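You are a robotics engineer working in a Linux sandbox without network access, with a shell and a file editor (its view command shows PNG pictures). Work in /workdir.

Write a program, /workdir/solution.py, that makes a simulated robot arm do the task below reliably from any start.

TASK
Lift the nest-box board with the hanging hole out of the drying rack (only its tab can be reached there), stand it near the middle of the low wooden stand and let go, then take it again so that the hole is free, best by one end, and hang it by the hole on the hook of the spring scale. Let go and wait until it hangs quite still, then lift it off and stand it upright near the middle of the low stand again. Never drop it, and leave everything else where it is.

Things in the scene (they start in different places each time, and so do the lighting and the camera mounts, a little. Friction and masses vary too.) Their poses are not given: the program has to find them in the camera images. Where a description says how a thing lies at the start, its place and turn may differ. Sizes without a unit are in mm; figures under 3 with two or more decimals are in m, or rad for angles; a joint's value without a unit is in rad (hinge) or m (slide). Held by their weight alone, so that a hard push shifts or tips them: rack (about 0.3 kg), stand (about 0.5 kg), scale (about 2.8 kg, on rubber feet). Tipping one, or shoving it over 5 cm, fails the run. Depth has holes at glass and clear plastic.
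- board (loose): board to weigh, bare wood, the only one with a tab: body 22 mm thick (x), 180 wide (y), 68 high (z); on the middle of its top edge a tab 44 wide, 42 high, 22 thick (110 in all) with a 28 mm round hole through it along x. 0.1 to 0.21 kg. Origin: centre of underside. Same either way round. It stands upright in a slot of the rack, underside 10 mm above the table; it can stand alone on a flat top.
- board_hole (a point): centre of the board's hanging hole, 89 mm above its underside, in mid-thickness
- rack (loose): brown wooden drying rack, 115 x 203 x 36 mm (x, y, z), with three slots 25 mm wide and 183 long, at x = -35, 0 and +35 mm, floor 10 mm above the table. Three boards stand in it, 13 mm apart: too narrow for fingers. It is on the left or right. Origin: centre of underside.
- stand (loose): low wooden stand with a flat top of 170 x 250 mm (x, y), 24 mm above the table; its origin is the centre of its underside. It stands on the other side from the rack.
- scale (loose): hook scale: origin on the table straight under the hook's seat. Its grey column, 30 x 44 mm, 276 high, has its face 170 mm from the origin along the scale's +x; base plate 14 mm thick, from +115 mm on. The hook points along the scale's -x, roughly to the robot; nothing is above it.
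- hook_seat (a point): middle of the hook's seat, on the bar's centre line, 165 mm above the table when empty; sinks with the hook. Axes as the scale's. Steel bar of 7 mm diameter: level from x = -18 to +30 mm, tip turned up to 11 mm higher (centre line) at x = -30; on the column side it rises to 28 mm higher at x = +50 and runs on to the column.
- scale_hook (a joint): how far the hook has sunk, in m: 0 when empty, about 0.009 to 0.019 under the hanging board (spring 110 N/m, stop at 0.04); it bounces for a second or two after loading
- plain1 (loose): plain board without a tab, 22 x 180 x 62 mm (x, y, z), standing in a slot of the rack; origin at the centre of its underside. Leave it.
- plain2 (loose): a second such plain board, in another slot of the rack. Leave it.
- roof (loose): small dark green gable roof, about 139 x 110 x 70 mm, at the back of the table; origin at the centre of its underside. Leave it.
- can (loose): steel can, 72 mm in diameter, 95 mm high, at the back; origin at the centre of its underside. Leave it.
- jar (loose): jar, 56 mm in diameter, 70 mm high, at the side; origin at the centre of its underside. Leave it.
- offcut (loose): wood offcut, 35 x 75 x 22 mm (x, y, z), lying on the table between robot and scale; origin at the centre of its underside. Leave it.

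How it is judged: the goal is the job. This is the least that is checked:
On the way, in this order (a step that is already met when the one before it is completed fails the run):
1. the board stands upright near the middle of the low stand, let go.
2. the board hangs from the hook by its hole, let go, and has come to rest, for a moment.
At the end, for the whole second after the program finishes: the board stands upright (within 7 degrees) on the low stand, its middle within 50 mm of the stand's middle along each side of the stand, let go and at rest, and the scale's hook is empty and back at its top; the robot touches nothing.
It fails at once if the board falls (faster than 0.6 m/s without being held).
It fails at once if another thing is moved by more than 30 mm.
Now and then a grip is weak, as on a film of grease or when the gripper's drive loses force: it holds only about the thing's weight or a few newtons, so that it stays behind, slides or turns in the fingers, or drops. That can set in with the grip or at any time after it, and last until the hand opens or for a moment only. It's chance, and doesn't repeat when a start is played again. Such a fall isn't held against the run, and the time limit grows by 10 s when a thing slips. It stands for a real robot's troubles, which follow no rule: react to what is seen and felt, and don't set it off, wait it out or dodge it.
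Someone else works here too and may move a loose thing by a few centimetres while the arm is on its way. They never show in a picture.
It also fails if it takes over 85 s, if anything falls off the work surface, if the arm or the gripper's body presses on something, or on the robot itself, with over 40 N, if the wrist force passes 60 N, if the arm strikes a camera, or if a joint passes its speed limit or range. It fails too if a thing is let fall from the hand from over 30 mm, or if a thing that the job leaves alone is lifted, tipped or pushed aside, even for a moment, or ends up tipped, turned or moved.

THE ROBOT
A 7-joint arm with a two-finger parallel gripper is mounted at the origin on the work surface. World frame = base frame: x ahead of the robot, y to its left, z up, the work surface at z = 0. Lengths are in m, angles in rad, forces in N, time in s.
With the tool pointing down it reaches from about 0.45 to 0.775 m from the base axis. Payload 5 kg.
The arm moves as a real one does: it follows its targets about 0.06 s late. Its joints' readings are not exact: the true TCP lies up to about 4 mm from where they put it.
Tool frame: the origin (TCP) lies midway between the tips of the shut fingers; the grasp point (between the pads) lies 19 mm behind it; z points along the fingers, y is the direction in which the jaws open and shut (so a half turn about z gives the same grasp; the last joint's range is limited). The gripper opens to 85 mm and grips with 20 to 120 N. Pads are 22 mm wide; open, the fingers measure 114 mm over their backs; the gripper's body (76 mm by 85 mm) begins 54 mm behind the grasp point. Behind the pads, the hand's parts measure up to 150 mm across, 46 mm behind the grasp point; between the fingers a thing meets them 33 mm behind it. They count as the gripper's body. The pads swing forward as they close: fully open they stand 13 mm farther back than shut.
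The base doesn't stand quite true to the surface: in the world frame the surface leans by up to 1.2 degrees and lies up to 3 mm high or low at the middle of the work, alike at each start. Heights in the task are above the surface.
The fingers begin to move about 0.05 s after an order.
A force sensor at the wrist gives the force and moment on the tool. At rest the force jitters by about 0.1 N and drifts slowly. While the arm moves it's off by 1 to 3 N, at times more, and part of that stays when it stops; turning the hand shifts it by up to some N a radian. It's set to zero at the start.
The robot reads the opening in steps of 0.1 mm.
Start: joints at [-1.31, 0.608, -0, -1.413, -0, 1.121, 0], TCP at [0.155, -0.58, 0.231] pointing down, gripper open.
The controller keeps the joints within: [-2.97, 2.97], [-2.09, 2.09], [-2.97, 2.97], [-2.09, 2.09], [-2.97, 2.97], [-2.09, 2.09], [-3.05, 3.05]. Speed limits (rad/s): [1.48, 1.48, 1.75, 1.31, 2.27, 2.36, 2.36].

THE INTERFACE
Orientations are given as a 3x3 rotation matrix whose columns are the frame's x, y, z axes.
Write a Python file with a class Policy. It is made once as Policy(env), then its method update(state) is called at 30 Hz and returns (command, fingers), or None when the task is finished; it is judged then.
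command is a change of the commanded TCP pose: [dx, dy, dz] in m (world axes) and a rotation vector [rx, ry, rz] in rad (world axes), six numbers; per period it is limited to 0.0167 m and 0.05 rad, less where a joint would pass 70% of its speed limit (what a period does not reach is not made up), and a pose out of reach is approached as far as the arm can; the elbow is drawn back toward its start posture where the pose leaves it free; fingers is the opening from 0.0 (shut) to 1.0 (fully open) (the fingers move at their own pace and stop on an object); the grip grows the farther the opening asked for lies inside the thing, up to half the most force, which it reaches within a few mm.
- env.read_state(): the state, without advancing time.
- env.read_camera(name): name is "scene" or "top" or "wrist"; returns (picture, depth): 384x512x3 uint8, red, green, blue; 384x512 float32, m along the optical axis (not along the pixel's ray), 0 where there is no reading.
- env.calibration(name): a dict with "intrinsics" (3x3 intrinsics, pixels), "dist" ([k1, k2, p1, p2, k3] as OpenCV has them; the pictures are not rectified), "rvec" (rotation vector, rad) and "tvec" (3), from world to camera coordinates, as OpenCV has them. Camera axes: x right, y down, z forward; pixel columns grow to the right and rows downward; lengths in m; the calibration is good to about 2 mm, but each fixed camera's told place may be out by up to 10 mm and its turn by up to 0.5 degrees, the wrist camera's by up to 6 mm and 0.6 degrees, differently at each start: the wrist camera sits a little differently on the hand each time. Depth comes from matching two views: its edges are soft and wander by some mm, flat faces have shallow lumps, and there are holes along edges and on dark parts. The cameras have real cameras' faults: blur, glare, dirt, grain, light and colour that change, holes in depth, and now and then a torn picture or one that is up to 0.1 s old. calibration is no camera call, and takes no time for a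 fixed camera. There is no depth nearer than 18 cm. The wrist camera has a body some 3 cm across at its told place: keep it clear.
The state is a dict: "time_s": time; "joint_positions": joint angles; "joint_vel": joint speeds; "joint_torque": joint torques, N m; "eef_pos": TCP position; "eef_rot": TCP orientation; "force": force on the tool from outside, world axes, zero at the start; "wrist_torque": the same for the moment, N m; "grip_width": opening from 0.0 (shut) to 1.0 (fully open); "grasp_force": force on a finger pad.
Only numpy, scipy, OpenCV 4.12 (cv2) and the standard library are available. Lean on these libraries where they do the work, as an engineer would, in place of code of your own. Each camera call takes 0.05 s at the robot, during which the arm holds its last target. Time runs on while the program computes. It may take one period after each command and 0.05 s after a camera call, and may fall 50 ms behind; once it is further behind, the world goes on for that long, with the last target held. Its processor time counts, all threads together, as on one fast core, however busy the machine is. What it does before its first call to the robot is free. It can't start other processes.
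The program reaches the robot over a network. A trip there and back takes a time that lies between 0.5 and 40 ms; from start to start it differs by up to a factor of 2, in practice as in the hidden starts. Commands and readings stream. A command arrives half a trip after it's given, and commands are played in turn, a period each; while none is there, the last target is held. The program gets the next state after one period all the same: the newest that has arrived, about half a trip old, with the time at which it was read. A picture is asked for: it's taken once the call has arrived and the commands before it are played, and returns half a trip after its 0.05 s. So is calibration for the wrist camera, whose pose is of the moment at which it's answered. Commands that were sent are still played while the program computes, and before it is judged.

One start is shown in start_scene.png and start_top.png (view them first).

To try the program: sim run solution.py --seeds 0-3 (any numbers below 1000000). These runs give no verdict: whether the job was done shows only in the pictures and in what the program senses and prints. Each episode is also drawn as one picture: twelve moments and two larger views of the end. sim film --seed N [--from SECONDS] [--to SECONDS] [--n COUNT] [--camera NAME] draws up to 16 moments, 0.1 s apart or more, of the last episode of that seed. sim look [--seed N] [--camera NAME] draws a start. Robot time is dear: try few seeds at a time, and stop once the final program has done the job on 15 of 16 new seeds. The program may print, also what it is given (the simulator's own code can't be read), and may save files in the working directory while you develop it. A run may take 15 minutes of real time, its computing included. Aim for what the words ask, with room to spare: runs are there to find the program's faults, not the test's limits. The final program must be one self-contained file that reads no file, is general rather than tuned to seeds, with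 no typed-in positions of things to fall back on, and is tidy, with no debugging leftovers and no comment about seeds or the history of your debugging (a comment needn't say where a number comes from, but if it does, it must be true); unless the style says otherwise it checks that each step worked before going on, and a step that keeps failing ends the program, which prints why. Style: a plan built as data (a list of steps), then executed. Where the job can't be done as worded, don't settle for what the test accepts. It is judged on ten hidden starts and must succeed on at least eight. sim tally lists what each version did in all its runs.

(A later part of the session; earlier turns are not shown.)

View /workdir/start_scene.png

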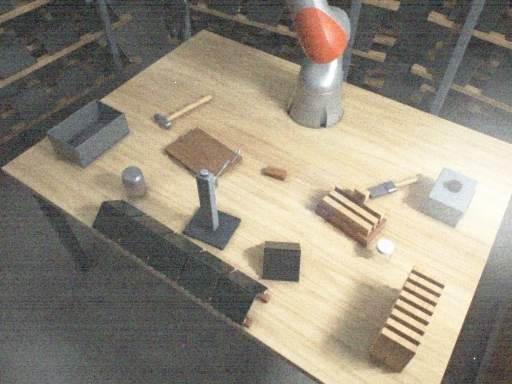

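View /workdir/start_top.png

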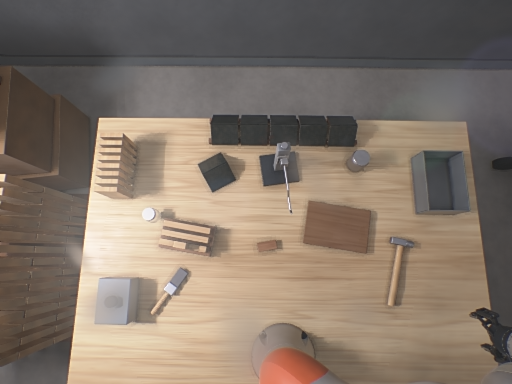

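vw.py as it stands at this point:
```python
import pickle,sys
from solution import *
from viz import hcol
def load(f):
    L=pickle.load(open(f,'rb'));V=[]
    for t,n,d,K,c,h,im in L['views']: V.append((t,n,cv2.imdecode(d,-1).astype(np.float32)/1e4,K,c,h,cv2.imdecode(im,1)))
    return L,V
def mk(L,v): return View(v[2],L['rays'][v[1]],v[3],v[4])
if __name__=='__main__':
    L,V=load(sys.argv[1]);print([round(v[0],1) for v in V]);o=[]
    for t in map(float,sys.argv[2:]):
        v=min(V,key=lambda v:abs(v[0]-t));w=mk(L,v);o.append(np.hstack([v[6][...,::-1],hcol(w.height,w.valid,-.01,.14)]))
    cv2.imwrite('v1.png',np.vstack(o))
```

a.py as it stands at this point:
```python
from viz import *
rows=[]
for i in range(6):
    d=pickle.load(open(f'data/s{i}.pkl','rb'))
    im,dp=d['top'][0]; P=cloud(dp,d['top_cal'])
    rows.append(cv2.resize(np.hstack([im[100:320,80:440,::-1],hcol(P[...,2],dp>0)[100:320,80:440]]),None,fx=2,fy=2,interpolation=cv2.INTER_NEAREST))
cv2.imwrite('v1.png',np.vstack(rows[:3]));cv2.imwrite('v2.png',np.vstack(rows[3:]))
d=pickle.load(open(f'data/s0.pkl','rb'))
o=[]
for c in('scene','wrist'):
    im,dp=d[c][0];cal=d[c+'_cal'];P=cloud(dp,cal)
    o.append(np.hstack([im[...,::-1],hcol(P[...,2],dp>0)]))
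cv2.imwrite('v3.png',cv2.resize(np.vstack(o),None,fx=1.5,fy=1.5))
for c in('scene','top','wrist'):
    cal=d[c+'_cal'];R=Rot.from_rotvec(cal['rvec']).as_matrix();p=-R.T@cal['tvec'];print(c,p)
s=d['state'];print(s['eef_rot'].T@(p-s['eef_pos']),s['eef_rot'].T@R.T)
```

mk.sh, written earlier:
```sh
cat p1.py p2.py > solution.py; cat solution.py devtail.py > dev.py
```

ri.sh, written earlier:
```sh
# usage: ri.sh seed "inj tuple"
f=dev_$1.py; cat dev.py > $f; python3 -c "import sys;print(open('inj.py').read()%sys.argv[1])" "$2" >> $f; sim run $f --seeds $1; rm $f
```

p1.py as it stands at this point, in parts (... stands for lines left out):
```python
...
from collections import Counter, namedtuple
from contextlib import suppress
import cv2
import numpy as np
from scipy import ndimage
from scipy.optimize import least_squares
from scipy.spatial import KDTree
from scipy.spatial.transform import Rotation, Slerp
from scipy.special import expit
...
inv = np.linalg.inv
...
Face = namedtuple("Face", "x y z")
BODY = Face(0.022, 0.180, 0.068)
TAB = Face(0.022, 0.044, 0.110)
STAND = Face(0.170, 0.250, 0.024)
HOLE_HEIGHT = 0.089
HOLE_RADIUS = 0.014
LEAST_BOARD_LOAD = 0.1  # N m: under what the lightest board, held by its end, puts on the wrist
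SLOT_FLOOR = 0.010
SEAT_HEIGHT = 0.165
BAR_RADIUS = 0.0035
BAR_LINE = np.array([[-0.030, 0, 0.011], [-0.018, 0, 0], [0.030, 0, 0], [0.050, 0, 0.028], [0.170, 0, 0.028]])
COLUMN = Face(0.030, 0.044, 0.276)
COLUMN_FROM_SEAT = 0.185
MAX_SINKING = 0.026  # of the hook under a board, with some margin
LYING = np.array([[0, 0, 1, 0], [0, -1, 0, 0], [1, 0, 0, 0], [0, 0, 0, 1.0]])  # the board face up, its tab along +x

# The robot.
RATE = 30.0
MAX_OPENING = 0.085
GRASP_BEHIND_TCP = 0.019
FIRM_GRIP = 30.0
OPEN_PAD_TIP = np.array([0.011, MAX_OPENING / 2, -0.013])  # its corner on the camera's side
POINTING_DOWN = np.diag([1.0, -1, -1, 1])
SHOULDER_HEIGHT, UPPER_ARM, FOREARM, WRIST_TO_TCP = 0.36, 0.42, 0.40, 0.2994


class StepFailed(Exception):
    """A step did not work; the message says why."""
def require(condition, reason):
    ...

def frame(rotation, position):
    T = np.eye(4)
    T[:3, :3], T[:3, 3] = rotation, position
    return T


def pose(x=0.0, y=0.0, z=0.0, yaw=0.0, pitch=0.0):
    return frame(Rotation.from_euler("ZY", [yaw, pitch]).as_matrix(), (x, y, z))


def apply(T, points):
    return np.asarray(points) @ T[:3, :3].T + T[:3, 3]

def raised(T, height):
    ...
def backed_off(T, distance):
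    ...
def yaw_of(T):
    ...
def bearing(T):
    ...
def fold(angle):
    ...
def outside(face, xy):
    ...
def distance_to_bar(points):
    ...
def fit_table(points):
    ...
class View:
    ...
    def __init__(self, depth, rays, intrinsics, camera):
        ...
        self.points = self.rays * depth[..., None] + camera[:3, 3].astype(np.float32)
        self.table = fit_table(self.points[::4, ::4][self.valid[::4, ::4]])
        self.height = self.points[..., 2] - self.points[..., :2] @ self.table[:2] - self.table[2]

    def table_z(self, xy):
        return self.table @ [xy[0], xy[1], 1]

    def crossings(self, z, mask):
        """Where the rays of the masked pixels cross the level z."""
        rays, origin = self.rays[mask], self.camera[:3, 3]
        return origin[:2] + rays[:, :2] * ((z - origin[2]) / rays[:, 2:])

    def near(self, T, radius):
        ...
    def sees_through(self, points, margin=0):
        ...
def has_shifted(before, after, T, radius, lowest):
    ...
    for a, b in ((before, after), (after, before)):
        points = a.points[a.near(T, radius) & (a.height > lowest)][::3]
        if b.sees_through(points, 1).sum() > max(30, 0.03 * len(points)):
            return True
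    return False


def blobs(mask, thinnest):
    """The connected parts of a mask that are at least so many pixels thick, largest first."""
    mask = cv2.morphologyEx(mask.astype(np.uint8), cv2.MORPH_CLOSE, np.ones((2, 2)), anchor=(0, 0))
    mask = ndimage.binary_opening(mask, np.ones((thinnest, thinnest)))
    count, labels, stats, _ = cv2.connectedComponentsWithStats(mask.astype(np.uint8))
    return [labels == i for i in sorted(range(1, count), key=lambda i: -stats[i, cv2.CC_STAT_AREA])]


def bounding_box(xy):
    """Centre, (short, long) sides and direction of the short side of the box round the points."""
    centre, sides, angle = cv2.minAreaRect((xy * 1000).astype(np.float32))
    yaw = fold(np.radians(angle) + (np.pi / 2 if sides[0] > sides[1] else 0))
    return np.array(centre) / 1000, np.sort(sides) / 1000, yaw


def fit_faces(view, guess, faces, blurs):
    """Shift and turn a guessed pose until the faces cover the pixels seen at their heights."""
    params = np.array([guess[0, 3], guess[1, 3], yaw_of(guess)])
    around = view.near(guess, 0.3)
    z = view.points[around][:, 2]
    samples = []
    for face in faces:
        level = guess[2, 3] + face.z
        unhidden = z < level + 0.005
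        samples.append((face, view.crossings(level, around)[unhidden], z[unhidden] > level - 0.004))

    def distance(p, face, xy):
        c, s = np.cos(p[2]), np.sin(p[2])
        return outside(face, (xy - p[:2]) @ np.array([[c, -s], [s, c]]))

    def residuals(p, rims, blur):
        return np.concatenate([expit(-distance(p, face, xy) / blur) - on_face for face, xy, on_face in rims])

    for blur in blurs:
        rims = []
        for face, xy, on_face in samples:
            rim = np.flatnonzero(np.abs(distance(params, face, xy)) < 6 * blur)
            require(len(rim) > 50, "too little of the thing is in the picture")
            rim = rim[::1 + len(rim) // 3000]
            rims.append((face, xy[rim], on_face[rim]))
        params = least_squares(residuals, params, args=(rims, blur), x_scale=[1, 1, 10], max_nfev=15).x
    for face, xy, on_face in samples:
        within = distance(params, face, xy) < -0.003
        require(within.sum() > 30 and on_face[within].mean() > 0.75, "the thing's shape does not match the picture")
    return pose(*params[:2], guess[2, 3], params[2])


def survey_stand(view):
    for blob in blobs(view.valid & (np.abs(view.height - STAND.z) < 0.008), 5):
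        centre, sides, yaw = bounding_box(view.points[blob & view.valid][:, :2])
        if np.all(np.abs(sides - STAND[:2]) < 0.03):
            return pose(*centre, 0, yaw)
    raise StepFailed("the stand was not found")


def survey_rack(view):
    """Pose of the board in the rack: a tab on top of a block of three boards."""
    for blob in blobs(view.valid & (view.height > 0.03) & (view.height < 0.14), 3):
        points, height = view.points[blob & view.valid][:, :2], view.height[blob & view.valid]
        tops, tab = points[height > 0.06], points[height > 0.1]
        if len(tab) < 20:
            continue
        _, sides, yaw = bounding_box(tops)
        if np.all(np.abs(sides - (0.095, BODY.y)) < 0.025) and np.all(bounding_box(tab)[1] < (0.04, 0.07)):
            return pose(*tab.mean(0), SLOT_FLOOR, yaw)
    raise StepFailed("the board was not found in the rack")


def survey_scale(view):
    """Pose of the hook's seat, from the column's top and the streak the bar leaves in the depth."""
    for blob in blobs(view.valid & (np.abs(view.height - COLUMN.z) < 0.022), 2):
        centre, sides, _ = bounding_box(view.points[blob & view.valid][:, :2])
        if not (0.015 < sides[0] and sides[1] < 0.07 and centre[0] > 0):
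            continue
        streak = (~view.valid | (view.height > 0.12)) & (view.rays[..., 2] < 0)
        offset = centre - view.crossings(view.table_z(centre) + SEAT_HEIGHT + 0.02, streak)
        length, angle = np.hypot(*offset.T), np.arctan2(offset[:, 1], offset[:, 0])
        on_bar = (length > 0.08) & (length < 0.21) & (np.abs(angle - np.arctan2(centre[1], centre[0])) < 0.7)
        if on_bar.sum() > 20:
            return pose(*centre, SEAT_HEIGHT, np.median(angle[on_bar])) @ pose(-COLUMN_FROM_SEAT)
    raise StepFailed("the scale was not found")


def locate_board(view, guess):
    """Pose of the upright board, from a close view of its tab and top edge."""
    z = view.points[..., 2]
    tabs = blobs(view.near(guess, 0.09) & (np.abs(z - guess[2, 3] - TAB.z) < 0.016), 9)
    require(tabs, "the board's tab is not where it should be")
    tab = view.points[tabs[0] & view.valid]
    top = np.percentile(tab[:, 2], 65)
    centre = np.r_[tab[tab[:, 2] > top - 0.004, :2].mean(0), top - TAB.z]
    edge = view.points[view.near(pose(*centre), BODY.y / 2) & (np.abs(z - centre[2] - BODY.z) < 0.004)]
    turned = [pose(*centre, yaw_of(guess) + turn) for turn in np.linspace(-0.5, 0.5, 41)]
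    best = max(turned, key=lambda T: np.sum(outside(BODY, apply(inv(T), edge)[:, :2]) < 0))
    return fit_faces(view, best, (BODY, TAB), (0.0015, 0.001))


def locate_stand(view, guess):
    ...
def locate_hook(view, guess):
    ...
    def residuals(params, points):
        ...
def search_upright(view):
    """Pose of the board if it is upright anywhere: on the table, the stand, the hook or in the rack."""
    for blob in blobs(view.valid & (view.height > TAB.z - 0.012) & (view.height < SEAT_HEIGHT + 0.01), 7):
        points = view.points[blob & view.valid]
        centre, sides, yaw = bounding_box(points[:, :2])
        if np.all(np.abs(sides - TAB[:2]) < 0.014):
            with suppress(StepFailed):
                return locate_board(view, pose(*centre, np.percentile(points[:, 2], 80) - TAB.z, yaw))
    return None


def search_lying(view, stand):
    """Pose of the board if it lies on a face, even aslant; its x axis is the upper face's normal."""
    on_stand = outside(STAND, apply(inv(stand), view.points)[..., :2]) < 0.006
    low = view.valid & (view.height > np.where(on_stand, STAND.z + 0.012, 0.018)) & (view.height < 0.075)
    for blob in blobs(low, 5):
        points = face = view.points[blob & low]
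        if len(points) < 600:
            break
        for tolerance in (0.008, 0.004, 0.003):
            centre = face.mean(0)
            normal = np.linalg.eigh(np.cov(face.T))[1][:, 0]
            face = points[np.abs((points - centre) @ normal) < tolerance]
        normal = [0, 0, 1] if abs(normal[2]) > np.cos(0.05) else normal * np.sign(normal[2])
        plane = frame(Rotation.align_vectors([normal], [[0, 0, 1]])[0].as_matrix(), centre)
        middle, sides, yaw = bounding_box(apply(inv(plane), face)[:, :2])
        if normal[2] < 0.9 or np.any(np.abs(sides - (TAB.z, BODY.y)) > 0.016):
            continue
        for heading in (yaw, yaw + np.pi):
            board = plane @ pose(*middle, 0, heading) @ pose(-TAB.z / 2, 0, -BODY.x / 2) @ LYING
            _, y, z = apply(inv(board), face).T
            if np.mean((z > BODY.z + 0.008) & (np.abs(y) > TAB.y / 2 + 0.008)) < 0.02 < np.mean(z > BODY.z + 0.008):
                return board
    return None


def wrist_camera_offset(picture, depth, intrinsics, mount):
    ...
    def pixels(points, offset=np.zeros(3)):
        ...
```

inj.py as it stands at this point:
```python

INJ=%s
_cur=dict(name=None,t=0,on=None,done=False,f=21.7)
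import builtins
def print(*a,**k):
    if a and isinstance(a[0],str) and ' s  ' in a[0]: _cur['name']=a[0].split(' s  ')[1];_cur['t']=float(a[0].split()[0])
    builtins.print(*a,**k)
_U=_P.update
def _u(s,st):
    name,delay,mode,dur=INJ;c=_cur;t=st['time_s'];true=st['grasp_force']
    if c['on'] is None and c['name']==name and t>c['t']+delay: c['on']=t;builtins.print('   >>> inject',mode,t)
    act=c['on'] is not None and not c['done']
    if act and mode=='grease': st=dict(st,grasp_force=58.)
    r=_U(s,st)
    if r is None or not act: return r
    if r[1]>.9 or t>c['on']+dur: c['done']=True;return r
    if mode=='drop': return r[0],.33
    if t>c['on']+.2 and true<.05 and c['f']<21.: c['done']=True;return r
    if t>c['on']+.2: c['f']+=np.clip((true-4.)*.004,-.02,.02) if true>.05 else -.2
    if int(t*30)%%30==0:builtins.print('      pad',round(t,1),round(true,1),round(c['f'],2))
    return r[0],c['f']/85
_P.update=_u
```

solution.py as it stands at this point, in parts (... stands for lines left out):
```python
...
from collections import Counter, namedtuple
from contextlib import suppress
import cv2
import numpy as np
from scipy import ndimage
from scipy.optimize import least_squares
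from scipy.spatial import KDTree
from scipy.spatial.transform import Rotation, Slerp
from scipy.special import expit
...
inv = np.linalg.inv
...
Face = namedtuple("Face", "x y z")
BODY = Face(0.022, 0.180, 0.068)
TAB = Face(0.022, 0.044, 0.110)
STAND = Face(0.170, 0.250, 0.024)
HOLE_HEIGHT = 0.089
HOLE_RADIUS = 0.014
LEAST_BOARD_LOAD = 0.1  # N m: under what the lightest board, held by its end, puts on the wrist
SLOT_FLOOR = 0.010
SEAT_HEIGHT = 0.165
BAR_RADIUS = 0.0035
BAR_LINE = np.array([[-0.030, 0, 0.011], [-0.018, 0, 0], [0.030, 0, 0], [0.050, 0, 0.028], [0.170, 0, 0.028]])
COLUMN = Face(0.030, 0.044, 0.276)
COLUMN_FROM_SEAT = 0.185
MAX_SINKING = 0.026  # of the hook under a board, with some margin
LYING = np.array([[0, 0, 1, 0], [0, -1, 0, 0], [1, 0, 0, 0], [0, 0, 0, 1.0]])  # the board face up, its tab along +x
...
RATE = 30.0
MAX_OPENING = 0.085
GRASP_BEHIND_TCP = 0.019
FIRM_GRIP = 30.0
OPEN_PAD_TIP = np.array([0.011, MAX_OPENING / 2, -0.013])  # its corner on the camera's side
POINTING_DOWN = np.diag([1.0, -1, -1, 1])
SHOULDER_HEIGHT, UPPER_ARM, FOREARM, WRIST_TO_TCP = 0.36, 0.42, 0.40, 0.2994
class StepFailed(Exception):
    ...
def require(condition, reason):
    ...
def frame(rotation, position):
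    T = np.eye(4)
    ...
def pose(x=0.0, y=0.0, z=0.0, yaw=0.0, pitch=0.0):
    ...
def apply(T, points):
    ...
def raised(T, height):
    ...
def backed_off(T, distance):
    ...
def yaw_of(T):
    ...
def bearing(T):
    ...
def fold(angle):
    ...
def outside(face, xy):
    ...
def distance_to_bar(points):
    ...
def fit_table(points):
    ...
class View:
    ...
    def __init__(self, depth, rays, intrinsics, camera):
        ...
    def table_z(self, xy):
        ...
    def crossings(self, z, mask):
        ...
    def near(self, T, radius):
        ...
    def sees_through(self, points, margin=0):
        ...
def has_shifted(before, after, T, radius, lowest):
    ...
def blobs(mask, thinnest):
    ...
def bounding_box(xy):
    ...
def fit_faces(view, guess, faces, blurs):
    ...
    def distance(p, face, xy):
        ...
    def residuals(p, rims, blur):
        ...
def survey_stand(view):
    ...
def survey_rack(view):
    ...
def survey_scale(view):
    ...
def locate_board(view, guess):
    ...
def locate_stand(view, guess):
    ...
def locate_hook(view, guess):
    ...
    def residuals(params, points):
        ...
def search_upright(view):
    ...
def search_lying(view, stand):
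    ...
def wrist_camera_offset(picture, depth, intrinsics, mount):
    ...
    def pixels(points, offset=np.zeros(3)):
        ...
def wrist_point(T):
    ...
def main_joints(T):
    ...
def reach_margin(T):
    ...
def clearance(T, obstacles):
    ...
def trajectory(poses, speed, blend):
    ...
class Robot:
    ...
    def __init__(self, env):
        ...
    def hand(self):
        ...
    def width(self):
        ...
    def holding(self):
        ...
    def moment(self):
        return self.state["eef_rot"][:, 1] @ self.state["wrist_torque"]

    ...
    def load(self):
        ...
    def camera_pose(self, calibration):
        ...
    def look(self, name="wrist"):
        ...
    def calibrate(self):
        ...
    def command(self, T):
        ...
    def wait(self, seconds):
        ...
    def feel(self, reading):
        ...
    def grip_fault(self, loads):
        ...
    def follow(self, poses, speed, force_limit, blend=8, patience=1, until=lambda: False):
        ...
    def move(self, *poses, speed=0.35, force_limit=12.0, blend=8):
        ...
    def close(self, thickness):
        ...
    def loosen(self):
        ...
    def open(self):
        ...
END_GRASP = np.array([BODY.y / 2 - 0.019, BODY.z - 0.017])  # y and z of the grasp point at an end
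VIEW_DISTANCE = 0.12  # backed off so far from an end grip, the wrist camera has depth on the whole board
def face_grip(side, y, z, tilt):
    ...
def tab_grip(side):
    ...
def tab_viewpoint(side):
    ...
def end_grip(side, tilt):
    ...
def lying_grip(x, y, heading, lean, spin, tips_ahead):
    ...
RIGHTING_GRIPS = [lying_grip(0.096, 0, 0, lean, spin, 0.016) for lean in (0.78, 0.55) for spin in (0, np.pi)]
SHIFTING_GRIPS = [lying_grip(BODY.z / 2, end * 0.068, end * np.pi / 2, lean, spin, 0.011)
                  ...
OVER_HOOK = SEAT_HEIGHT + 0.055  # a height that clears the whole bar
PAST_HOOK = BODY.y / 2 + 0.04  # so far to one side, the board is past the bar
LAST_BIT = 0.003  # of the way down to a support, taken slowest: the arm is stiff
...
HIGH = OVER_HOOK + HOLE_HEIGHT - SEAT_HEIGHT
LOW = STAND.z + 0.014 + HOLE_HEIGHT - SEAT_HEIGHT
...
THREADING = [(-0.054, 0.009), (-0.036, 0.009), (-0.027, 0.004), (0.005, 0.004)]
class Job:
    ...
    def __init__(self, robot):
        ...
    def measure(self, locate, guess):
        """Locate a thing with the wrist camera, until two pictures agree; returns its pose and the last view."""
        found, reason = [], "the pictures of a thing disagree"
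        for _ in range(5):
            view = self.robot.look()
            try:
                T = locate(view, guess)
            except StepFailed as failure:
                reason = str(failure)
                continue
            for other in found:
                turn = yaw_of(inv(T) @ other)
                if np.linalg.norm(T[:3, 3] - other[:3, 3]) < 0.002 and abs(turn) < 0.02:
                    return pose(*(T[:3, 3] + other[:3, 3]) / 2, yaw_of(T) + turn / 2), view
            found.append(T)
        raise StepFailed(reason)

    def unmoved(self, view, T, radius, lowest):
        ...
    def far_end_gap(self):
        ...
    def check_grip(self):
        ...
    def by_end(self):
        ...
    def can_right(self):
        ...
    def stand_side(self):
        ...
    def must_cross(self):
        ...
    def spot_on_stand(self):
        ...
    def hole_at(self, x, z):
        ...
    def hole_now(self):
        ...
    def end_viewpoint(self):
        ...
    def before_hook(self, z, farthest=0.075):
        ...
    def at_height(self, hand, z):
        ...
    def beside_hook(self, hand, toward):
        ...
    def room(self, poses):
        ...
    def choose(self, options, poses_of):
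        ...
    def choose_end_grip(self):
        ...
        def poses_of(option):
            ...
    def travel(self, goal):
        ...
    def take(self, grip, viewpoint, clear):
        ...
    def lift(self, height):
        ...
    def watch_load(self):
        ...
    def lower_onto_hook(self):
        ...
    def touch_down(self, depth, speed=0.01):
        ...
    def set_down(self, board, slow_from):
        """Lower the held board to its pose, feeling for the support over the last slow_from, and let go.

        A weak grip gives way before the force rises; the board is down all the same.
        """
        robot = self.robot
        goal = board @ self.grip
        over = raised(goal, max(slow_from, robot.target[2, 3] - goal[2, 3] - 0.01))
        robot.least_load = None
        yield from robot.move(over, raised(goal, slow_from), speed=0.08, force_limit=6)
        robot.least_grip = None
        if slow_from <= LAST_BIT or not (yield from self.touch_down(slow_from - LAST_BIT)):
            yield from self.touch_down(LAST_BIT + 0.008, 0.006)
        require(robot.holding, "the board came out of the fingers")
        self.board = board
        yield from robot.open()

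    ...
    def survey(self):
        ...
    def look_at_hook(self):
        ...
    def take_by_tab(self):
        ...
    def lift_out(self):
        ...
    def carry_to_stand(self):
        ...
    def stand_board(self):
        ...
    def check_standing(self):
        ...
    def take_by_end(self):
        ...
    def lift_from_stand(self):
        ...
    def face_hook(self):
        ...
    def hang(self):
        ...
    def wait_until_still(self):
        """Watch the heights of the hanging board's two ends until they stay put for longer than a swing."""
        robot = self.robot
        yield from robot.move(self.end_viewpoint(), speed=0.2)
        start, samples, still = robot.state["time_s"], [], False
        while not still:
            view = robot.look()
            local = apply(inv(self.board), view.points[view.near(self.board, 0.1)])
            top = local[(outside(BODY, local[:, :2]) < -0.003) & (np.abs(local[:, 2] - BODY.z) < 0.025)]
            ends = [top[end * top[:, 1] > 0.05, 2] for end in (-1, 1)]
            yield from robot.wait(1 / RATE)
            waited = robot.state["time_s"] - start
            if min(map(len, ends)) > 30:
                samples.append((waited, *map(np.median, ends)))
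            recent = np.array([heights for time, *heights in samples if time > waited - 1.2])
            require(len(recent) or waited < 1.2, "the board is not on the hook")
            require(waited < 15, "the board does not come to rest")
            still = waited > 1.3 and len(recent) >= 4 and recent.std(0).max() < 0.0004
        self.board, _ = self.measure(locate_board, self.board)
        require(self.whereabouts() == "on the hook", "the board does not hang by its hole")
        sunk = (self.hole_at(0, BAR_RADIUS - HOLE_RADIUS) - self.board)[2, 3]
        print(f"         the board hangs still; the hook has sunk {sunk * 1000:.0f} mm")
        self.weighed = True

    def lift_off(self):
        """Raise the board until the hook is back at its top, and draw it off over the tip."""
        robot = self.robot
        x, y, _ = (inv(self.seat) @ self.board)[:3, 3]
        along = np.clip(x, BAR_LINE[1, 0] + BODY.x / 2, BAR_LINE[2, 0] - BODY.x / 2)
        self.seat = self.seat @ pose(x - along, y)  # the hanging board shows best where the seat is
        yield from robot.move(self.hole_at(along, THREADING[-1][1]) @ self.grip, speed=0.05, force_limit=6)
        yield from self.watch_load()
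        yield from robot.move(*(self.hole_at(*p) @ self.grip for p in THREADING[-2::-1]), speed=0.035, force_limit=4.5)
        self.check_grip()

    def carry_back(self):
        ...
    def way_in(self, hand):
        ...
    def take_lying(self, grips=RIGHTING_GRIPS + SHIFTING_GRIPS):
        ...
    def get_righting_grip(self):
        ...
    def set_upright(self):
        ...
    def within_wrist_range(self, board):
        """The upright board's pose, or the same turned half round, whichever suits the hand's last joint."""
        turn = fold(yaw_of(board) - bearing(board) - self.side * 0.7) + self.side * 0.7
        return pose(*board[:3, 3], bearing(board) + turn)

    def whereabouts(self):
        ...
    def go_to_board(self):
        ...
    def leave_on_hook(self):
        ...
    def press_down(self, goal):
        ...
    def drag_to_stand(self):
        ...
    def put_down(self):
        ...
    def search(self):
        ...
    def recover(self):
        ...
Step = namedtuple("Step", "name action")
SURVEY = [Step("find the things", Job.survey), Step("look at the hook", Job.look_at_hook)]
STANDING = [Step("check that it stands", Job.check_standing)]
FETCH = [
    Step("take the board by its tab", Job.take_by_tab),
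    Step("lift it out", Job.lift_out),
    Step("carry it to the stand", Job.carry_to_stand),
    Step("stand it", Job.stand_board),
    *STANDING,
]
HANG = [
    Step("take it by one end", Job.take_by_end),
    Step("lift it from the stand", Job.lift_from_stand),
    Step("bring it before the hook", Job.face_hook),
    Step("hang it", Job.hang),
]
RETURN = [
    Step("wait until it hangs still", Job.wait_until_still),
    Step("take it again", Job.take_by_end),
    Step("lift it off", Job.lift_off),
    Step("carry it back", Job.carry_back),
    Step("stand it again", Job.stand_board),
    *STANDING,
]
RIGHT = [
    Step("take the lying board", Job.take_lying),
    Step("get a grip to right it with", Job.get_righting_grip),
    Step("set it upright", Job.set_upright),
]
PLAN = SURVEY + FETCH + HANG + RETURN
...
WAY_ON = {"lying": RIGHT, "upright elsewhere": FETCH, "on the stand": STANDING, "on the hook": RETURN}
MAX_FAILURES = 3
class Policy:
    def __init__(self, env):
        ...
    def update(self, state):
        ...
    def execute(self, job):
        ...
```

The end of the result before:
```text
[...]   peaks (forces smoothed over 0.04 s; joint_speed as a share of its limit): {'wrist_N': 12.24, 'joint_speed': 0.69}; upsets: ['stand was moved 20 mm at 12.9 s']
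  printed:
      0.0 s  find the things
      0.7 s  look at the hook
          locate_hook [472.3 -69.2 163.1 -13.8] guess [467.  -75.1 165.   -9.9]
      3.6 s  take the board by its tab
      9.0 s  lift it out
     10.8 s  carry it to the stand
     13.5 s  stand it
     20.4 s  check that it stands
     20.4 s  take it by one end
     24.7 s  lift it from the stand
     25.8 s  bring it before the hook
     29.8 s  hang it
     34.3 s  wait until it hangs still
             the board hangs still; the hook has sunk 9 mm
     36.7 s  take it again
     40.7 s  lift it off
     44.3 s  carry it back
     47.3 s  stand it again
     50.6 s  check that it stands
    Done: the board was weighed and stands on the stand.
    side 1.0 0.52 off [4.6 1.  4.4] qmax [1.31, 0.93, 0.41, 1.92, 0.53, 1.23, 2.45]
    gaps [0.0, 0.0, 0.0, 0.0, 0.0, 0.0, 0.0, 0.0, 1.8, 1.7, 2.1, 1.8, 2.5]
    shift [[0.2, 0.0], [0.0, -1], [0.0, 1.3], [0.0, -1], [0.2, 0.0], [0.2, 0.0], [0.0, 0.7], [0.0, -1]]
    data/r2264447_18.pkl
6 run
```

```bash
cd /workdir; cat > t5.py <<'E'
from vw import *
import glob
np.set_printoptions(precision=1,suppress=True,linewidth=170)
import sys
for f in sys.argv[1:]:
    L,V=load(f);S=L['states'];seat=L['info']['seat'];print(f)
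    rel=[i for i in range(1,len(S)) if S[i][2]==1 and S[i-1][2]<.9]
    for i in rel:
        t=S[i][0]['time_s'];w=[s[0] for s in S[i-25:i]];f0=w[0]['force']
        print('  release',round(t,1),'peak dFz',round(max(s['force'][2]-f0[2] for s in w),1),'z',round(S[i][1][2,3]*1e3,1),end='')
        vs=[v for v in V if t<v[0]<t+3.2]
        H=[]
        for v in vs:
            w=mk(L,v);b=search_upright(w)
            if b is None:continue
            l=apply(inv(b),w.points[w.near(b,.1)]);top=l[(outside(BODY,l[:,:2])<-.003)&(abs(l[:,2]-BODY.z)<.02)]
            H.append([b[2,3]*1e3]+[(np.median(top[e*top[:,1]>.05,2])+b[2,3]-BODY.z)*1e3 for e in(-1,1)])
        H=np.array(H)
        if len(H):print('  n',len(H),'z/ends',H.mean(0),'std',(H.std(0)*10).round(1),'/10mm')
        else:print()
E
python3 t5.py data/r2263* data/r2264* data/r2262286*; python3 - <<'E'
import sys;sys.path.insert(0,'/workdir')
from vw import *
L,V=load('/workdir/data/r2263771_16.pkl');o=[]
for v in V[:6]:
    if v[1]=='top':
        w=mk(L,v);o.append(np.hstack([v[6][100:300,130:400,::-1],hcol(w.height,w.valid,0,.32)[100:300,130:400]]))
        for b in blobs(w.valid & (np.abs(w.height - COLUMN.z) < 0.022), 2): print(b.sum(),bounding_box(w.points[b&w.valid][:,:2]))
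        print()
cv2.imwrite('/workdir/v1.png',cv2.resize(np.vstack(o),None,fx=2,fy=2,interpolation=0))
E
```

View /workdir/v1.png

```text
data/r2263607_13.pkl
  release 19.1 peak dFz 7.6 z 90.5  n 1 z/ends [21.7 21.1 21.9] std [0. 0. 0.] /10mm
  release 33.4 peak dFz 1.2 z 88.3
  release 47.8 peak dFz 3.3 z 56.5  n 2 z/ends [21.7 21.2 21.8] std [0.2 1.1 1. ] /10mm
data/r2263685_14.pkl
  release 19.1 peak dFz 7.2 z 92.1  n 2 z/ends [22.9 23.3 22.2] std [0.  0.5 0.3] /10mm
  release 36.0 peak dFz 1.7 z 84.2
  release 53.2 peak dFz 3.6 z 58.7
data/r2263700_15.pkl
  release 19.8 peak dFz 13.3 z 90.5  n 1 z/ends [21.7 21.9 21.1] std [0. 0. 0.] /10mm
  release 34.8 peak dFz 1.8 z 84.9
  release 49.5 peak dFz 4.7 z 57.6  n 1 z/ends [21.7 21.9 21.2] std [0. 0. 0.] /10mm
data/r2263771_16.pkl
  release 19.4 peak dFz 13.9 z 92.6  n 2 z/ends [24.  24.7 23.7] std [0.1 0.8 0.9] /10mm
  release 26.3 peak dFz 3.8 z 58.8  n 1 z/ends [24.  24.6 23.7] std [0. 0. 0.] /10mm
  release 40.9 peak dFz 1.9 z 84.6
  release 55.2 peak dFz 5.7 z 60.7  n 1 z/ends [24.1 24.6 23.6] std [0. 0. 0.] /10mm
data/r2264358_17.pkl
  release 19.1 peak dFz 9.7 z 91.8
  release 33.8 peak dFz 2.2 z 82.9
  release 48.5 peak dFz 3.9 z 56.9
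data/r2264447_18.pkl
  release 18.5 peak dFz 17.1 z 91.3  n 1 z/ends [22.1 22.  22.1] std [0. 0. 0.] /10mm
  release 33.8 peak dFz 1.1 z 89.1
  release 49.1 peak dFz 4.7 z 58.5  n 1 z/ends [22.1 21.9 22. ] std [0. 0. 0.] /10mm
data/r2262286_20.pkl
  release 18.5 peak dFz 15.5 z 91.1
  release 34.6 peak dFz 2.4 z 96.0
  release 53.4 peak dFz 4.8 z 58.9
76 (array([0.78178522, 0.02745396]), array([0.03355995, 0.07778587]), np.float64(-1.4468646357623243))
32 (array([ 0.11374052, -0.60131256]), array([0.01187898, 0.04973063]), np.float64(-0.07003035086666909))
27 (array([ 0.21063956, -0.57764508]), array([0.01150876, 0.05537125]), np.float64(-0.08326066884607375))
12 (array([ 0.20422646, -0.5667135 ]), array([0.00675477, 0.02897467]), np.float64(-0.5188966983776551))
4 (array([ 0.18103267, -0.573255  ]), array([0.00235968, 0.02958028]), np.float64(-0.3692817730756026))

72 (array([0.78588141, 0.02492649]), array([0.03071376, 0.07210307]), np.float64(1.5201525902415138))
31 (array([ 0.12196223, -0.58983276]), array([0.01004092, 0.02527126]), np.float64(0.2321932756320908))
25 (array([ 0.21916562, -0.55329779]), array([0.01017834, 0.02261908]), np.float64(-0.5835476635794459))

81 (array([0.76442023, 0.02551327]), array([0.02874684, 0.03126723]), np.float64(-0.1297541351566771))
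34 (array([ 0.12126128, -0.60162488]), array([0.01175309, 0.05180684]), np.float64(0.060918257811989784))
30 (array([ 0.2165939 , -0.59602258]), array([0.01366053, 0.09317243]), np.float64(-0.02210210651878519))
4 (array([ 0.21167328, -0.55969073]), array([0.00336156, 0.00669731]), np.float64(-0.10524293311580557))

73 (array([0.7721142 , 0.02414934]), array([0.02935206, 0.04022456]), np.float64(1.398633348649525))
30 (array([ 0.122179  , -0.60097876]), array([0.01077184, 0.04896822]), np.float64(0.03258578579150462))
27 (array([ 0.21923959, -0.55328046]), array([0.0112524 , 0.01198911]), np.float64(-1.285273533294835))
4 (array([ 0.20818198, -0.55790509]), array([0.0020098 , 0.00685205]), np.float64(-0.5727872277740076))
```

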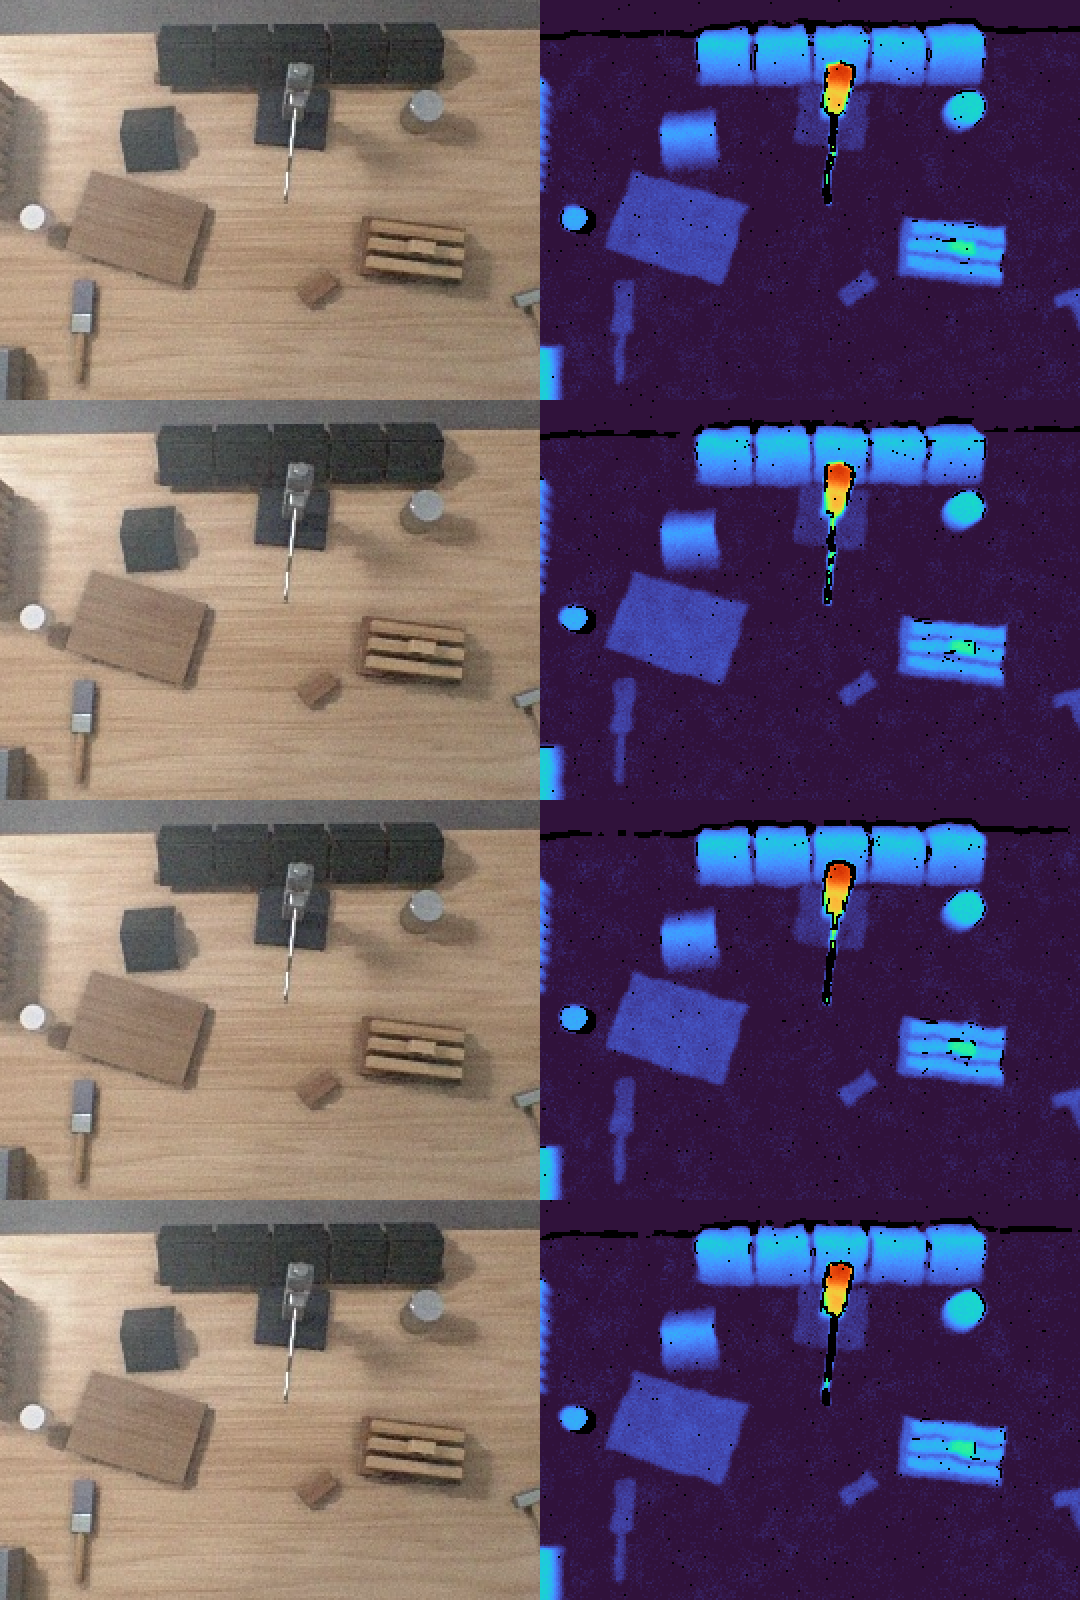

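```bash
cd /workdir; python3 - <<'E'
def rep(s,a,b):
    assert s.count(a)==1,(s.count(a),a);return s.replace(a,b)
def between(s,a,b,new):
    i=s.index(a);j=s.index(b,i);return s[:i]+new+s[j:]
s=open('p1.py').read()
s=between(s,"def blobs(","def bounding_box(",'''def blobs(view, mask, thinnest):
    """Points of each connected part of a mask that is at least so many pixels thick, largest first."""
    mask = mask & view.valid
    solid = ndimage.binary_opening(ndimage.binary_closing(mask, np.ones((2, 2))), np.ones((thinnest, thinnest)))
    count, labels, stats, _ = cv2.connectedComponentsWithStats(solid.astype(np.uint8))
    for label in sorted(range(1, count), key=lambda label: -stats[label, cv2.CC_STAT_AREA]):
        yield view.points[mask & (labels == label)]


''')
s=rep(s,'''    for blob in blobs(view.valid & (np.abs(view.height - STAND.z) < 0.008), 5):
        centre, sides, yaw = bounding_box(view.points[blob & view.valid][:, :2])''','''    for points in blobs(view, np.abs(view.height - STAND.z) < 0.008, 5):
        centre, sides, yaw = bounding_box(points[:, :2])''')
s=rep(s,'''    for blob in blobs(view.valid & (view.height > 0.03) & (view.height < 0.14), 3):
        points, height = view.points[blob & view.valid][:, :2], view.height[blob & view.valid]
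        tops, tab = points[height > 0.06], points[height > 0.1]''','''    for points in blobs(view, (view.height > 0.03) & (view.height < 0.14), 3):
        height = points[:, 2] - view.table_z(points[0])
        tops, tab = points[height > 0.06, :2], points[height > 0.1, :2]''')
s=rep(s,'''    for blob in blobs(view.valid & (np.abs(view.height - COLUMN.z) < 0.022), 2):
        centre, sides, _ = bounding_box(view.points[blob & view.valid][:, :2])
        if not (0.015 < sides[0] and sides[1] < 0.07 and centre[0] > 0):''','''    for points in blobs(view, np.abs(view.height - COLUMN.z) < 0.022, 3):
        centre, sides, _ = bounding_box(points[:, :2])
        if np.any(np.abs(sides - COLUMN[:2]) > 0.025) or abs(centre[1]) > centre[0]:''')
s=rep(s,'''def locate_board(view, guess):
    """Pose of the upright board, from a close view of its tab and top edge."""''','''def locate_board(view, guess, max_turn=0.5):
    """Pose of the upright board, from a close view of its tab and top edge."""''')
s=rep(s,'''    tabs = blobs(view.near(guess, 0.09) & (np.abs(z - guess[2, 3] - TAB.z) < 0.016), 9)
    require(tabs, "the board's tab is not where it should be")
    tab = view.points[tabs[0] & view.valid]
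''','''    thicker_than_bar = round(0.012 * view.intrinsics[0, 0] / apply(inv(view.camera) @ guess, [0, 0, TAB.z])[2])
    tab = next(blobs(view, view.near(guess, 0.09) & (np.abs(z - guess[2, 3] - TAB.z) < 0.016), thicker_than_bar), None)
    require(tab is not None, "the board's tab is not where it should be")
''')
s=rep(s,"for turn in np.linspace(-0.5, 0.5, 41)]","for turn in np.arange(-max_turn, max_turn, 0.025)]")
s=between(s,"    for blob in blobs(view.valid & (view.height > TAB.z - 0.012)","    return None\n\n\ndef search_lying",'''    for points in blobs(view, (view.height > TAB.z - 0.012) & (view.height < SEAT_HEIGHT + 0.01), 7):
        low, high = np.percentile(points, [10, 90], axis=0)
        if np.hypot(*(high - low)[:2]) < 1.5 * TAB.y:
            with suppress(StepFailed):
                return locate_board(view, pose(*(low + high)[:2] / 2, high[2] - TAB.z), max_turn=np.pi / 2)
''')
s=rep(s,'''    low = view.valid & (view.height > np.where''','''    low = (view.height > np.where''')
s=rep(s,'''    for blob in blobs(low, 5):
        points = face = view.points[blob & low]
        if len(points) < 600:
            break
''','''    for points in blobs(view, low, 5):
        if len(points) < 600:
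            break
        face = points
''')
open('p1.py','w').write(s)
s=open('p2.py').read()
s=rep(s,'''        if slow_from <= LAST_BIT or not (yield from self.touch_down(slow_from - LAST_BIT)):
            yield from self.touch_down(LAST_BIT + 0.008, 0.006)
''','''        if slow_from > LAST_BIT:
            yield from self.touch_down(slow_from - LAST_BIT)
        yield from self.touch_down((robot.target - goal)[2, 3] + 0.008, 0.006)
''')
open('p2.py','w').write(s)
E
sh mk.sh; cat > t6.py <<'E'
from vw import *
import glob,time
np.set_printoptions(precision=1,suppress=True,linewidth=170)
sh=lambda T:np.r_[T[:3,3]*1e3,np.degrees(yaw_of(T))]
for f in sorted(glob.glob('data/r22*')):
    L,V=load(f);seat=L['info']['seat'];S=L['states']
    o=[]
    for v in V[:6]:
        if v[1]=='top':
            w=mk(L,v);r=''
            for g in(survey_stand,survey_rack,survey_scale):
                try:T=g(w);r+='.'
                except StepFailed:r+='X'
            o.append(r+str(sh((inv(seat)@T))))
    print(f,o[-1],[x[:3] for x in o])
    H=[];n=0
    for v in V:
        if v[1]!='wrist' or v[0]<30:continue
        w=mk(L,v)
        if not .3<v[4][2,3]<.36:continue
        try:b=locate_board(w,seat@pose(.005,0,-.113))
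        except StepFailed:continue
        if abs(b[2,3]-.05)>.012:continue
        n+=search_upright(w) is not None
        l=apply(inv(b),w.points[w.near(b,.1)]);top=l[(outside(BODY,l[:,:2])<-.003)&(abs(l[:,2]-BODY.z)<.02)]
        H.append([b[2,3]*1e3]+[(np.median(top[e*top[:,1]>.05,2])+b[2,3]-BODY.z)*1e3 for e in(-1,1)])
    H=np.array(H)
    if len(H):print('    hanging n',len(H),'found',n,'z/ends',H.mean(0),'std/10',H.std(0)*10)
E
python3 t6.py
```

```text
data/r2252442_14.pkl ...[-8.4  1.4  0.  -1.1] ['...', '...']
data/r2257835_15.pkl ...[-1.   0.4  1.6  2. ] ['...', '...']
    hanging n 12 found 0 z/ends [50.7 49.6 51.8] std/10 [0.3 0.9 0.3]
data/r2260169_18.pkl ...[-3.7  5.6  1.9 -0.7] ['...', '...']
data/r2261456_19.pkl ...[-13.3   1.5   1.8   1. ] ['...', '...']
data/r2262286_20.pkl ...[4.8 5.2 2.4 1.9] ['...', '...']
    hanging n 35 found 0 z/ends [49.1 46.5 51.1] std/10 [ 0.6 14.6 13.6]
data/r2263607_13.pkl ...[-13.4   1.8   1.7   1. ] ['...', '...']
    hanging n 13 found 0 z/ends [53.3 53.1 53.1] std/10 [0.5 0.6 1. ]
data/r2263685_14.pkl ...[-3.8  5.   1.8 -0.5] ['...', '...']
    hanging n 14 found 0 z/ends [48.7 47.7 49.2] std/10 [0.4 0.9 0.5]
data/r2263700_15.pkl ...[-5.2 12.9  1.1  1.3] ['...', '...']
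    hanging n 12 found 0 z/ends [49.2 48.  49.9] std/10 [0.6 0.7 0.4]
data/r2263771_16.pkl ...[ 8.8 10.9  1.4  1.3] ['...', '...', '...', '...']
    hanging n 14 found 0 z/ends [51.  49.3 52.9] std/10 [0.5 2.9 2.7]
data/r2264358_17.pkl ...[ 0.9  3.3  4.1 -0.4] ['...', '...']
    hanging n 13 found 0 z/ends [49.9 51.  48.6] std/10 [0.3 0.5 0.7]
data/r2264447_18.pkl ...[-5.  -6.4  1.9  2.8] ['...', '...']
    hanging n 12 found 0 z/ends [54.2 52.1 55.8] std/10 [0.4 0.8 0.5]
```

```bash
cd /workdir; python3 - <<'E'
def rep(s,a,b):
    assert s.count(a)==1,(s.count(a),a);return s.replace(a,b)
def between(s,a,b,new):
    i=s.index(a);j=s.index(b,i);return s[:i]+new+s[j:]
s=open('p1.py').read()
s=rep(s,'''def pose(x=0.0, y=0.0, z=0.0, yaw=0.0, pitch=0.0):
    return frame(Rotation.from_euler("ZY", [yaw, pitch]).as_matrix(), (x, y, z))''','''def pose(x=0.0, y=0.0, z=0.0, yaw=0.0, pitch=0.0, roll=0.0):
    return frame(Rotation.from_euler("ZYX", [yaw, pitch, roll]).as_matrix(), (x, y, z))''')
s=between(s,"    def crossings(self","    def near(",'''    def crossings(self, T, z, mask):
        """Where the rays of the masked pixels cross the level z of the frame T, as x and y in that frame."""
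        rays, origin = self.rays[mask] @ T[:3, :3], apply(inv(T), self.camera[:3, 3])
        return origin[:2] + rays[:, :2] * ((z - origin[2]) / rays[:, 2:])

''')
s=rep(s,"view.crossings(view.table_z(centre) + SEAT_HEIGHT + 0.02, streak)","view.crossings(np.eye(4), view.table_z(centre) + SEAT_HEIGHT + 0.02, streak)")
s=between(s,"    params = np.array([guess[0, 3]","    def distance(p",'''    params = np.zeros(3)
    around = view.near(guess, 0.3)
    z = apply(inv(guess), view.points[around])[:, 2]
    samples = []
    for face in faces:
        unhidden = z < face.z + 0.005
        samples.append((face, view.crossings(guess, face.z, around)[unhidden], z[unhidden] > face.z - 0.004))

''')
s=rep(s,"    return pose(*params[:2], guess[2, 3], params[2])","    return guess @ pose(*params[:2], 0, params[2])")
s=rep(s,'''    return fit_faces(view, best, (BODY, TAB), (0.0015, 0.001))''','''    local = apply(inv(best), view.points[view.near(best, BODY.y / 2)])
    edge = local[(outside(BODY, local[:, :2]) < -0.004) & (np.abs(local[:, 2] - BODY.z) < 0.015)]
    require(len(edge) > 50, "the board's top edge is not in the picture")
    along, up = cv2.fitLine(edge[:, 1:].astype(np.float32), cv2.DIST_HUBER, 0.001, 1e-4, 1e-4)[:2, 0]
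    roll = fold(np.arctan2(up, along))
    if abs(roll) > 0.015:  # more than the camera's own error: on the hook it may hang a little askew
        best = best @ pose(z=TAB.z, roll=roll) @ pose(z=-TAB.z)
    return fit_faces(view, best, (BODY, TAB), (0.0015, 0.001))''')
s=rep(s,"FIRM_GRIP = 30.0\n","FIRM_GRIP = 30.0  # N on a pad\nHAND_MOMENT = 1.11  # N m that the hand's own weight would put on the wrist if it were level\n")
s=rep(s,"        return self.table @ [xy[0], xy[1], 1]","        return self.table @ [xy[0], xy[1], 1]")
open('p1.py','w').write(s)
s=open('p2.py').read()
s=rep(s,'''        return self.state["eef_rot"][:, 1] @ self.state["wrist_torque"]''','''        """Moment about the jaws' axis, without the hand's own weight."""
        axes = self.state["eef_rot"]
        return axes[:, 1] @ self.state["wrist_torque"] + HAND_MOMENT * axes[2, 0]''')
s=between(s,"            for other in found:","            found.append(T)",'''            for other in found:
                if np.linalg.norm(T[:3, 3] - other[:3, 3]) < 0.002 and abs(yaw_of(inv(T) @ other)) < 0.02:
                    mean = Rotation.from_matrix([T[:3, :3], other[:3, :3]]).mean()
                    return frame(mean.as_matrix(), (T + other)[:3, 3] / 2), view
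''')
s=rep(s,"recent.std(0).max() < 0.0004","recent.std(0).max() < 0.00015 + 0.00003 * waited")
s=rep(s,'''        x, y, _ = (inv(self.seat) @ self.board)[:3, 3]
        along''','''        x, y, _ = self.hole_now()
        along''')
s=rep(s,"sunk = (self.hole_at(0, BAR_RADIUS - HOLE_RADIUS) - self.board)[2, 3]","sunk = (self.hole_at(0, BAR_RADIUS - HOLE_RADIUS) - self.board)[2, 3]")
s=rep(s,'''        turn = fold(yaw_of(board) - bearing(board) - self.side * 0.7) + self.side * 0.7
        return pose(*board[:3, 3], bearing(board) + turn)''','''        suits = np.cos(yaw_of(board) - bearing(board) - self.side * 0.7) > 0
        return board if suits else board @ pose(yaw=np.pi)''')
open('p2.py','w').write(s)
s=open('inj.py').read()
s=s.replace("    act=c['on']","    if mode=='fail' and c['on'] is not None and not c['done']:\n        c['done']=True;m=Job.measure\n        def bad(*a):Job.measure=m;raise StepFailed('injected')\n        Job.measure=bad\n    act=c['on']").replace("%%30==0","%%90==0")
open('inj.py','w').write(s)
E
sh mk.sh; python3 t6.py | grep -v '^data'; F='^shift\|locate_stand\|^ *shift\|drawn\|1 run'
sh ri.sh 17 "('wait until it hangs still',0.5,'fail',0)" | grep -v "$F";  sh ri.sh 18 "('lift it out',0.5,'drop',0.6)" | grep -v "$F"; sh ri.sh 19 "('carry it back',0.6,'grease',0.45)" | grep -v "$F"
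```

```text
    hanging n 12 found 7 z/ends [50.7 50.3 51.2] std/10 [0.3 4.7 5.2]
    hanging n 36 found 11 z/ends [49.1 49.  49. ] std/10 [1.  2.9 2.9]
    hanging n 13 found 0 z/ends [53.3 53.1 53.1] std/10 [0.5 0.6 1. ]
    hanging n 14 found 1 z/ends [48.7 47.7 49.2] std/10 [0.4 0.9 0.5]
    hanging n 12 found 0 z/ends [49.2 48.  49.9] std/10 [0.6 0.7 0.4]
    hanging n 14 found 0 z/ends [51.  51.2 51.2] std/10 [0.4 0.5 0.5]
    hanging n 13 found 1 z/ends [49.9 49.9 49.9] std/10 [0.3 0.6 0.6]
    hanging n 12 found 1 z/ends [54.2 54.1 54.1] std/10 [0.4 0.5 0.5]
seed 17: stopped at 50.53 s: the arm or the gripper's body pressed on something with over 40 N (gripper body on clampbox_c0) (50.53 s, 1.9 s of it while the program computed)
  peaks (forces smoothed over 0.04 s; joint_speed as a share of its limit): {'wrist_N': 51.61, 'joint_speed': 0.66}
  printed:
      0.0 s  find the things
      0.6 s  look at the hook
          locate_hook [421.2 -24.1 163.1 -15.6] guess [410.9  -7.  165.  -14.6]
      3.7 s  take the board by its tab
          locate_board [469.8 267.3   7.1  -5.4] guess [461.1 282.4  10.   -4.8]
      8.8 s  lift it out
     10.6 s  carry it to the stand
     13.2 s  stand it
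     19.9 s  check that it stands
          locate_board [ 423.3 -276.5   22.6  -31.7] guess [ 424.  -275.7   21.8  -31.5]
     19.9 s  take it by one end
          locate_board [ 423.3 -276.2   22.7  -31.8] guess [ 423.3 -276.5   22.6  -31.7]
     24.0 s  lift it from the stand
     25.1 s  bring it before the hook
          locate_hook [421.1 -23.1 163.1 -16.1] guess [421.2 -24.1 163.1 -15.6]
     30.2 s  hang it
     34.8 s  wait until it hangs still
       >>> inject fail 35.3333
             failed: injected
     37.2 s  put the board down and find it
             failed: the board is neither upright nor flat anywhere in sight
     43.2 s  put the board down and find it
             the board is upright elsewhere
     46.6 s  take the board by its tab
seed 18: ran (62.9 s, 2.1 s of it while the program computed)
  peaks (forces smoothed over 0.04 s; joint_speed as a share of its limit): {'wrist_N': 13.28, 'joint_speed': 0.69}; upsets: ['stand was moved 35 mm at 23.1 s']
  printed:
      0.0 s  find the things
      0.6 s  look at the hook
          locate_hook [529.7 -16.7 164.4  -7.9] guess [532.9  -5.7 165.   -7.8]
      3.6 s  take the board by its tab
          locate_board [ 444.  -305.9    9.2  -15.3] guess [ 449.8 -299.9   10.   -14.2]
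      9.1 s  lift it out
       >>> inject drop 9.625
             failed: the grip went weak
      9.8 s  put the board down and find it
             the board is upright elsewhere
     13.4 s  take the board by its tab
          locate_board [ 444.9 -307.4    9.2  -15.3] guess [ 446.1 -305.9    8.7  -15.4]
     19.0 s  lift it out
     20.8 s  carry it to the stand
     23.4 s  stand it
     31.1 s  check that it stands
          locate_board [471.8 268.4  22.2  29.5] guess [471.5 268.6  21.   29.7]
     31.1 s  take it by one end
          locate_board [471.8 268.8  22.2  29.5] guess [471.8 268.4  22.2  29.5]
     35.5 s  lift it from the stand
     36.5 s  bring it before the hook
     40.0 s  hang it
     44.5 s  wait until it hangs still
          locate_board [535.1 -15.2  55.2  -8.2] guess [534.6 -17.4  54.9  -7.9]
             the board hangs still; the hook has sunk 10 mm
     47.0 s  take it again
          locate_board [535.1 -15.4  55.2  -8.2] guess [535.1 -15.2  55.2  -8.2]
     51.0 s  lift it off
     54.6 s  carry it back
     57.1 s  stand it again
     60.6 s  check that it stands
          locate_board [472.1 267.6  22.2  29.2] guess [471.8 267.1  22.1  29.5]
    Done: the board was weighed and stands on the stand.
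    side 1.0 0.52 off [ 5.2 -0.9  4.8] qmax [1.31, 0.9, 0.36, 1.79, 0.51, 1.31, 2.37]
    gaps [0.0, 0.0, 0.0, 0.0, 0.0, 0.0, 0.0, 0.0, 0.0, 0.0, 0.0, 0.0, 0.0, 0.0, 0.0]
    data/r2267809_19.pkl
seed 19: ran (25.69 s, 0.66 s of it while the program computed)
  peaks (forces smoothed over 0.04 s; joint_speed as a share of its limit): {'wrist_N': 5.73, 'joint_speed': 0.49}
  printed:
      0.0 s  find the things
      0.6 s  look at the hook
          locate_hook [450.   50.9 165.3 -14.2] guess [460.   68.4 165.  -13.4]
      3.9 s  take the board by its tab
          locate_board [ 502.1 -276.1    8.2  -16.2] guess [ 512.8 -260.4   10.   -14.2]
      9.6 s  lift it out
             failed: the grip went weak
     10.3 s  put the board down and find it
             the board is upright elsewhere
     13.9 s  take the board by its tab
          locate_board [ 502.2 -276.7    8.   -17. ] guess [ 502.1 -276.1    8.2  -16.2]
     17.8 s  lift it out
             failed: the grip went weak
     18.2 s  put the board down and find it
             the board is upright elsewhere
     20.1 s  take the board by its tab
          locate_board [ 502.5 -276.7    8.   -17.4] guess [ 502.2 -276.7    8.   -17. ]
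     23.9 s  lift it out
             failed: the grip went weak
    Giving up: 'lift it out' failed 3 times, last because the grip went weak.
    side 1.0 0.52 off [3.  3.2 0.9] qmax [1.31, 0.77, 0.18, 1.78, 0.42, 1.4, 2.59]
    gaps [0.0, 0.0, 0.0, 0.0, 0.0, 0.0]
    data/r2268239_20.pkl
```

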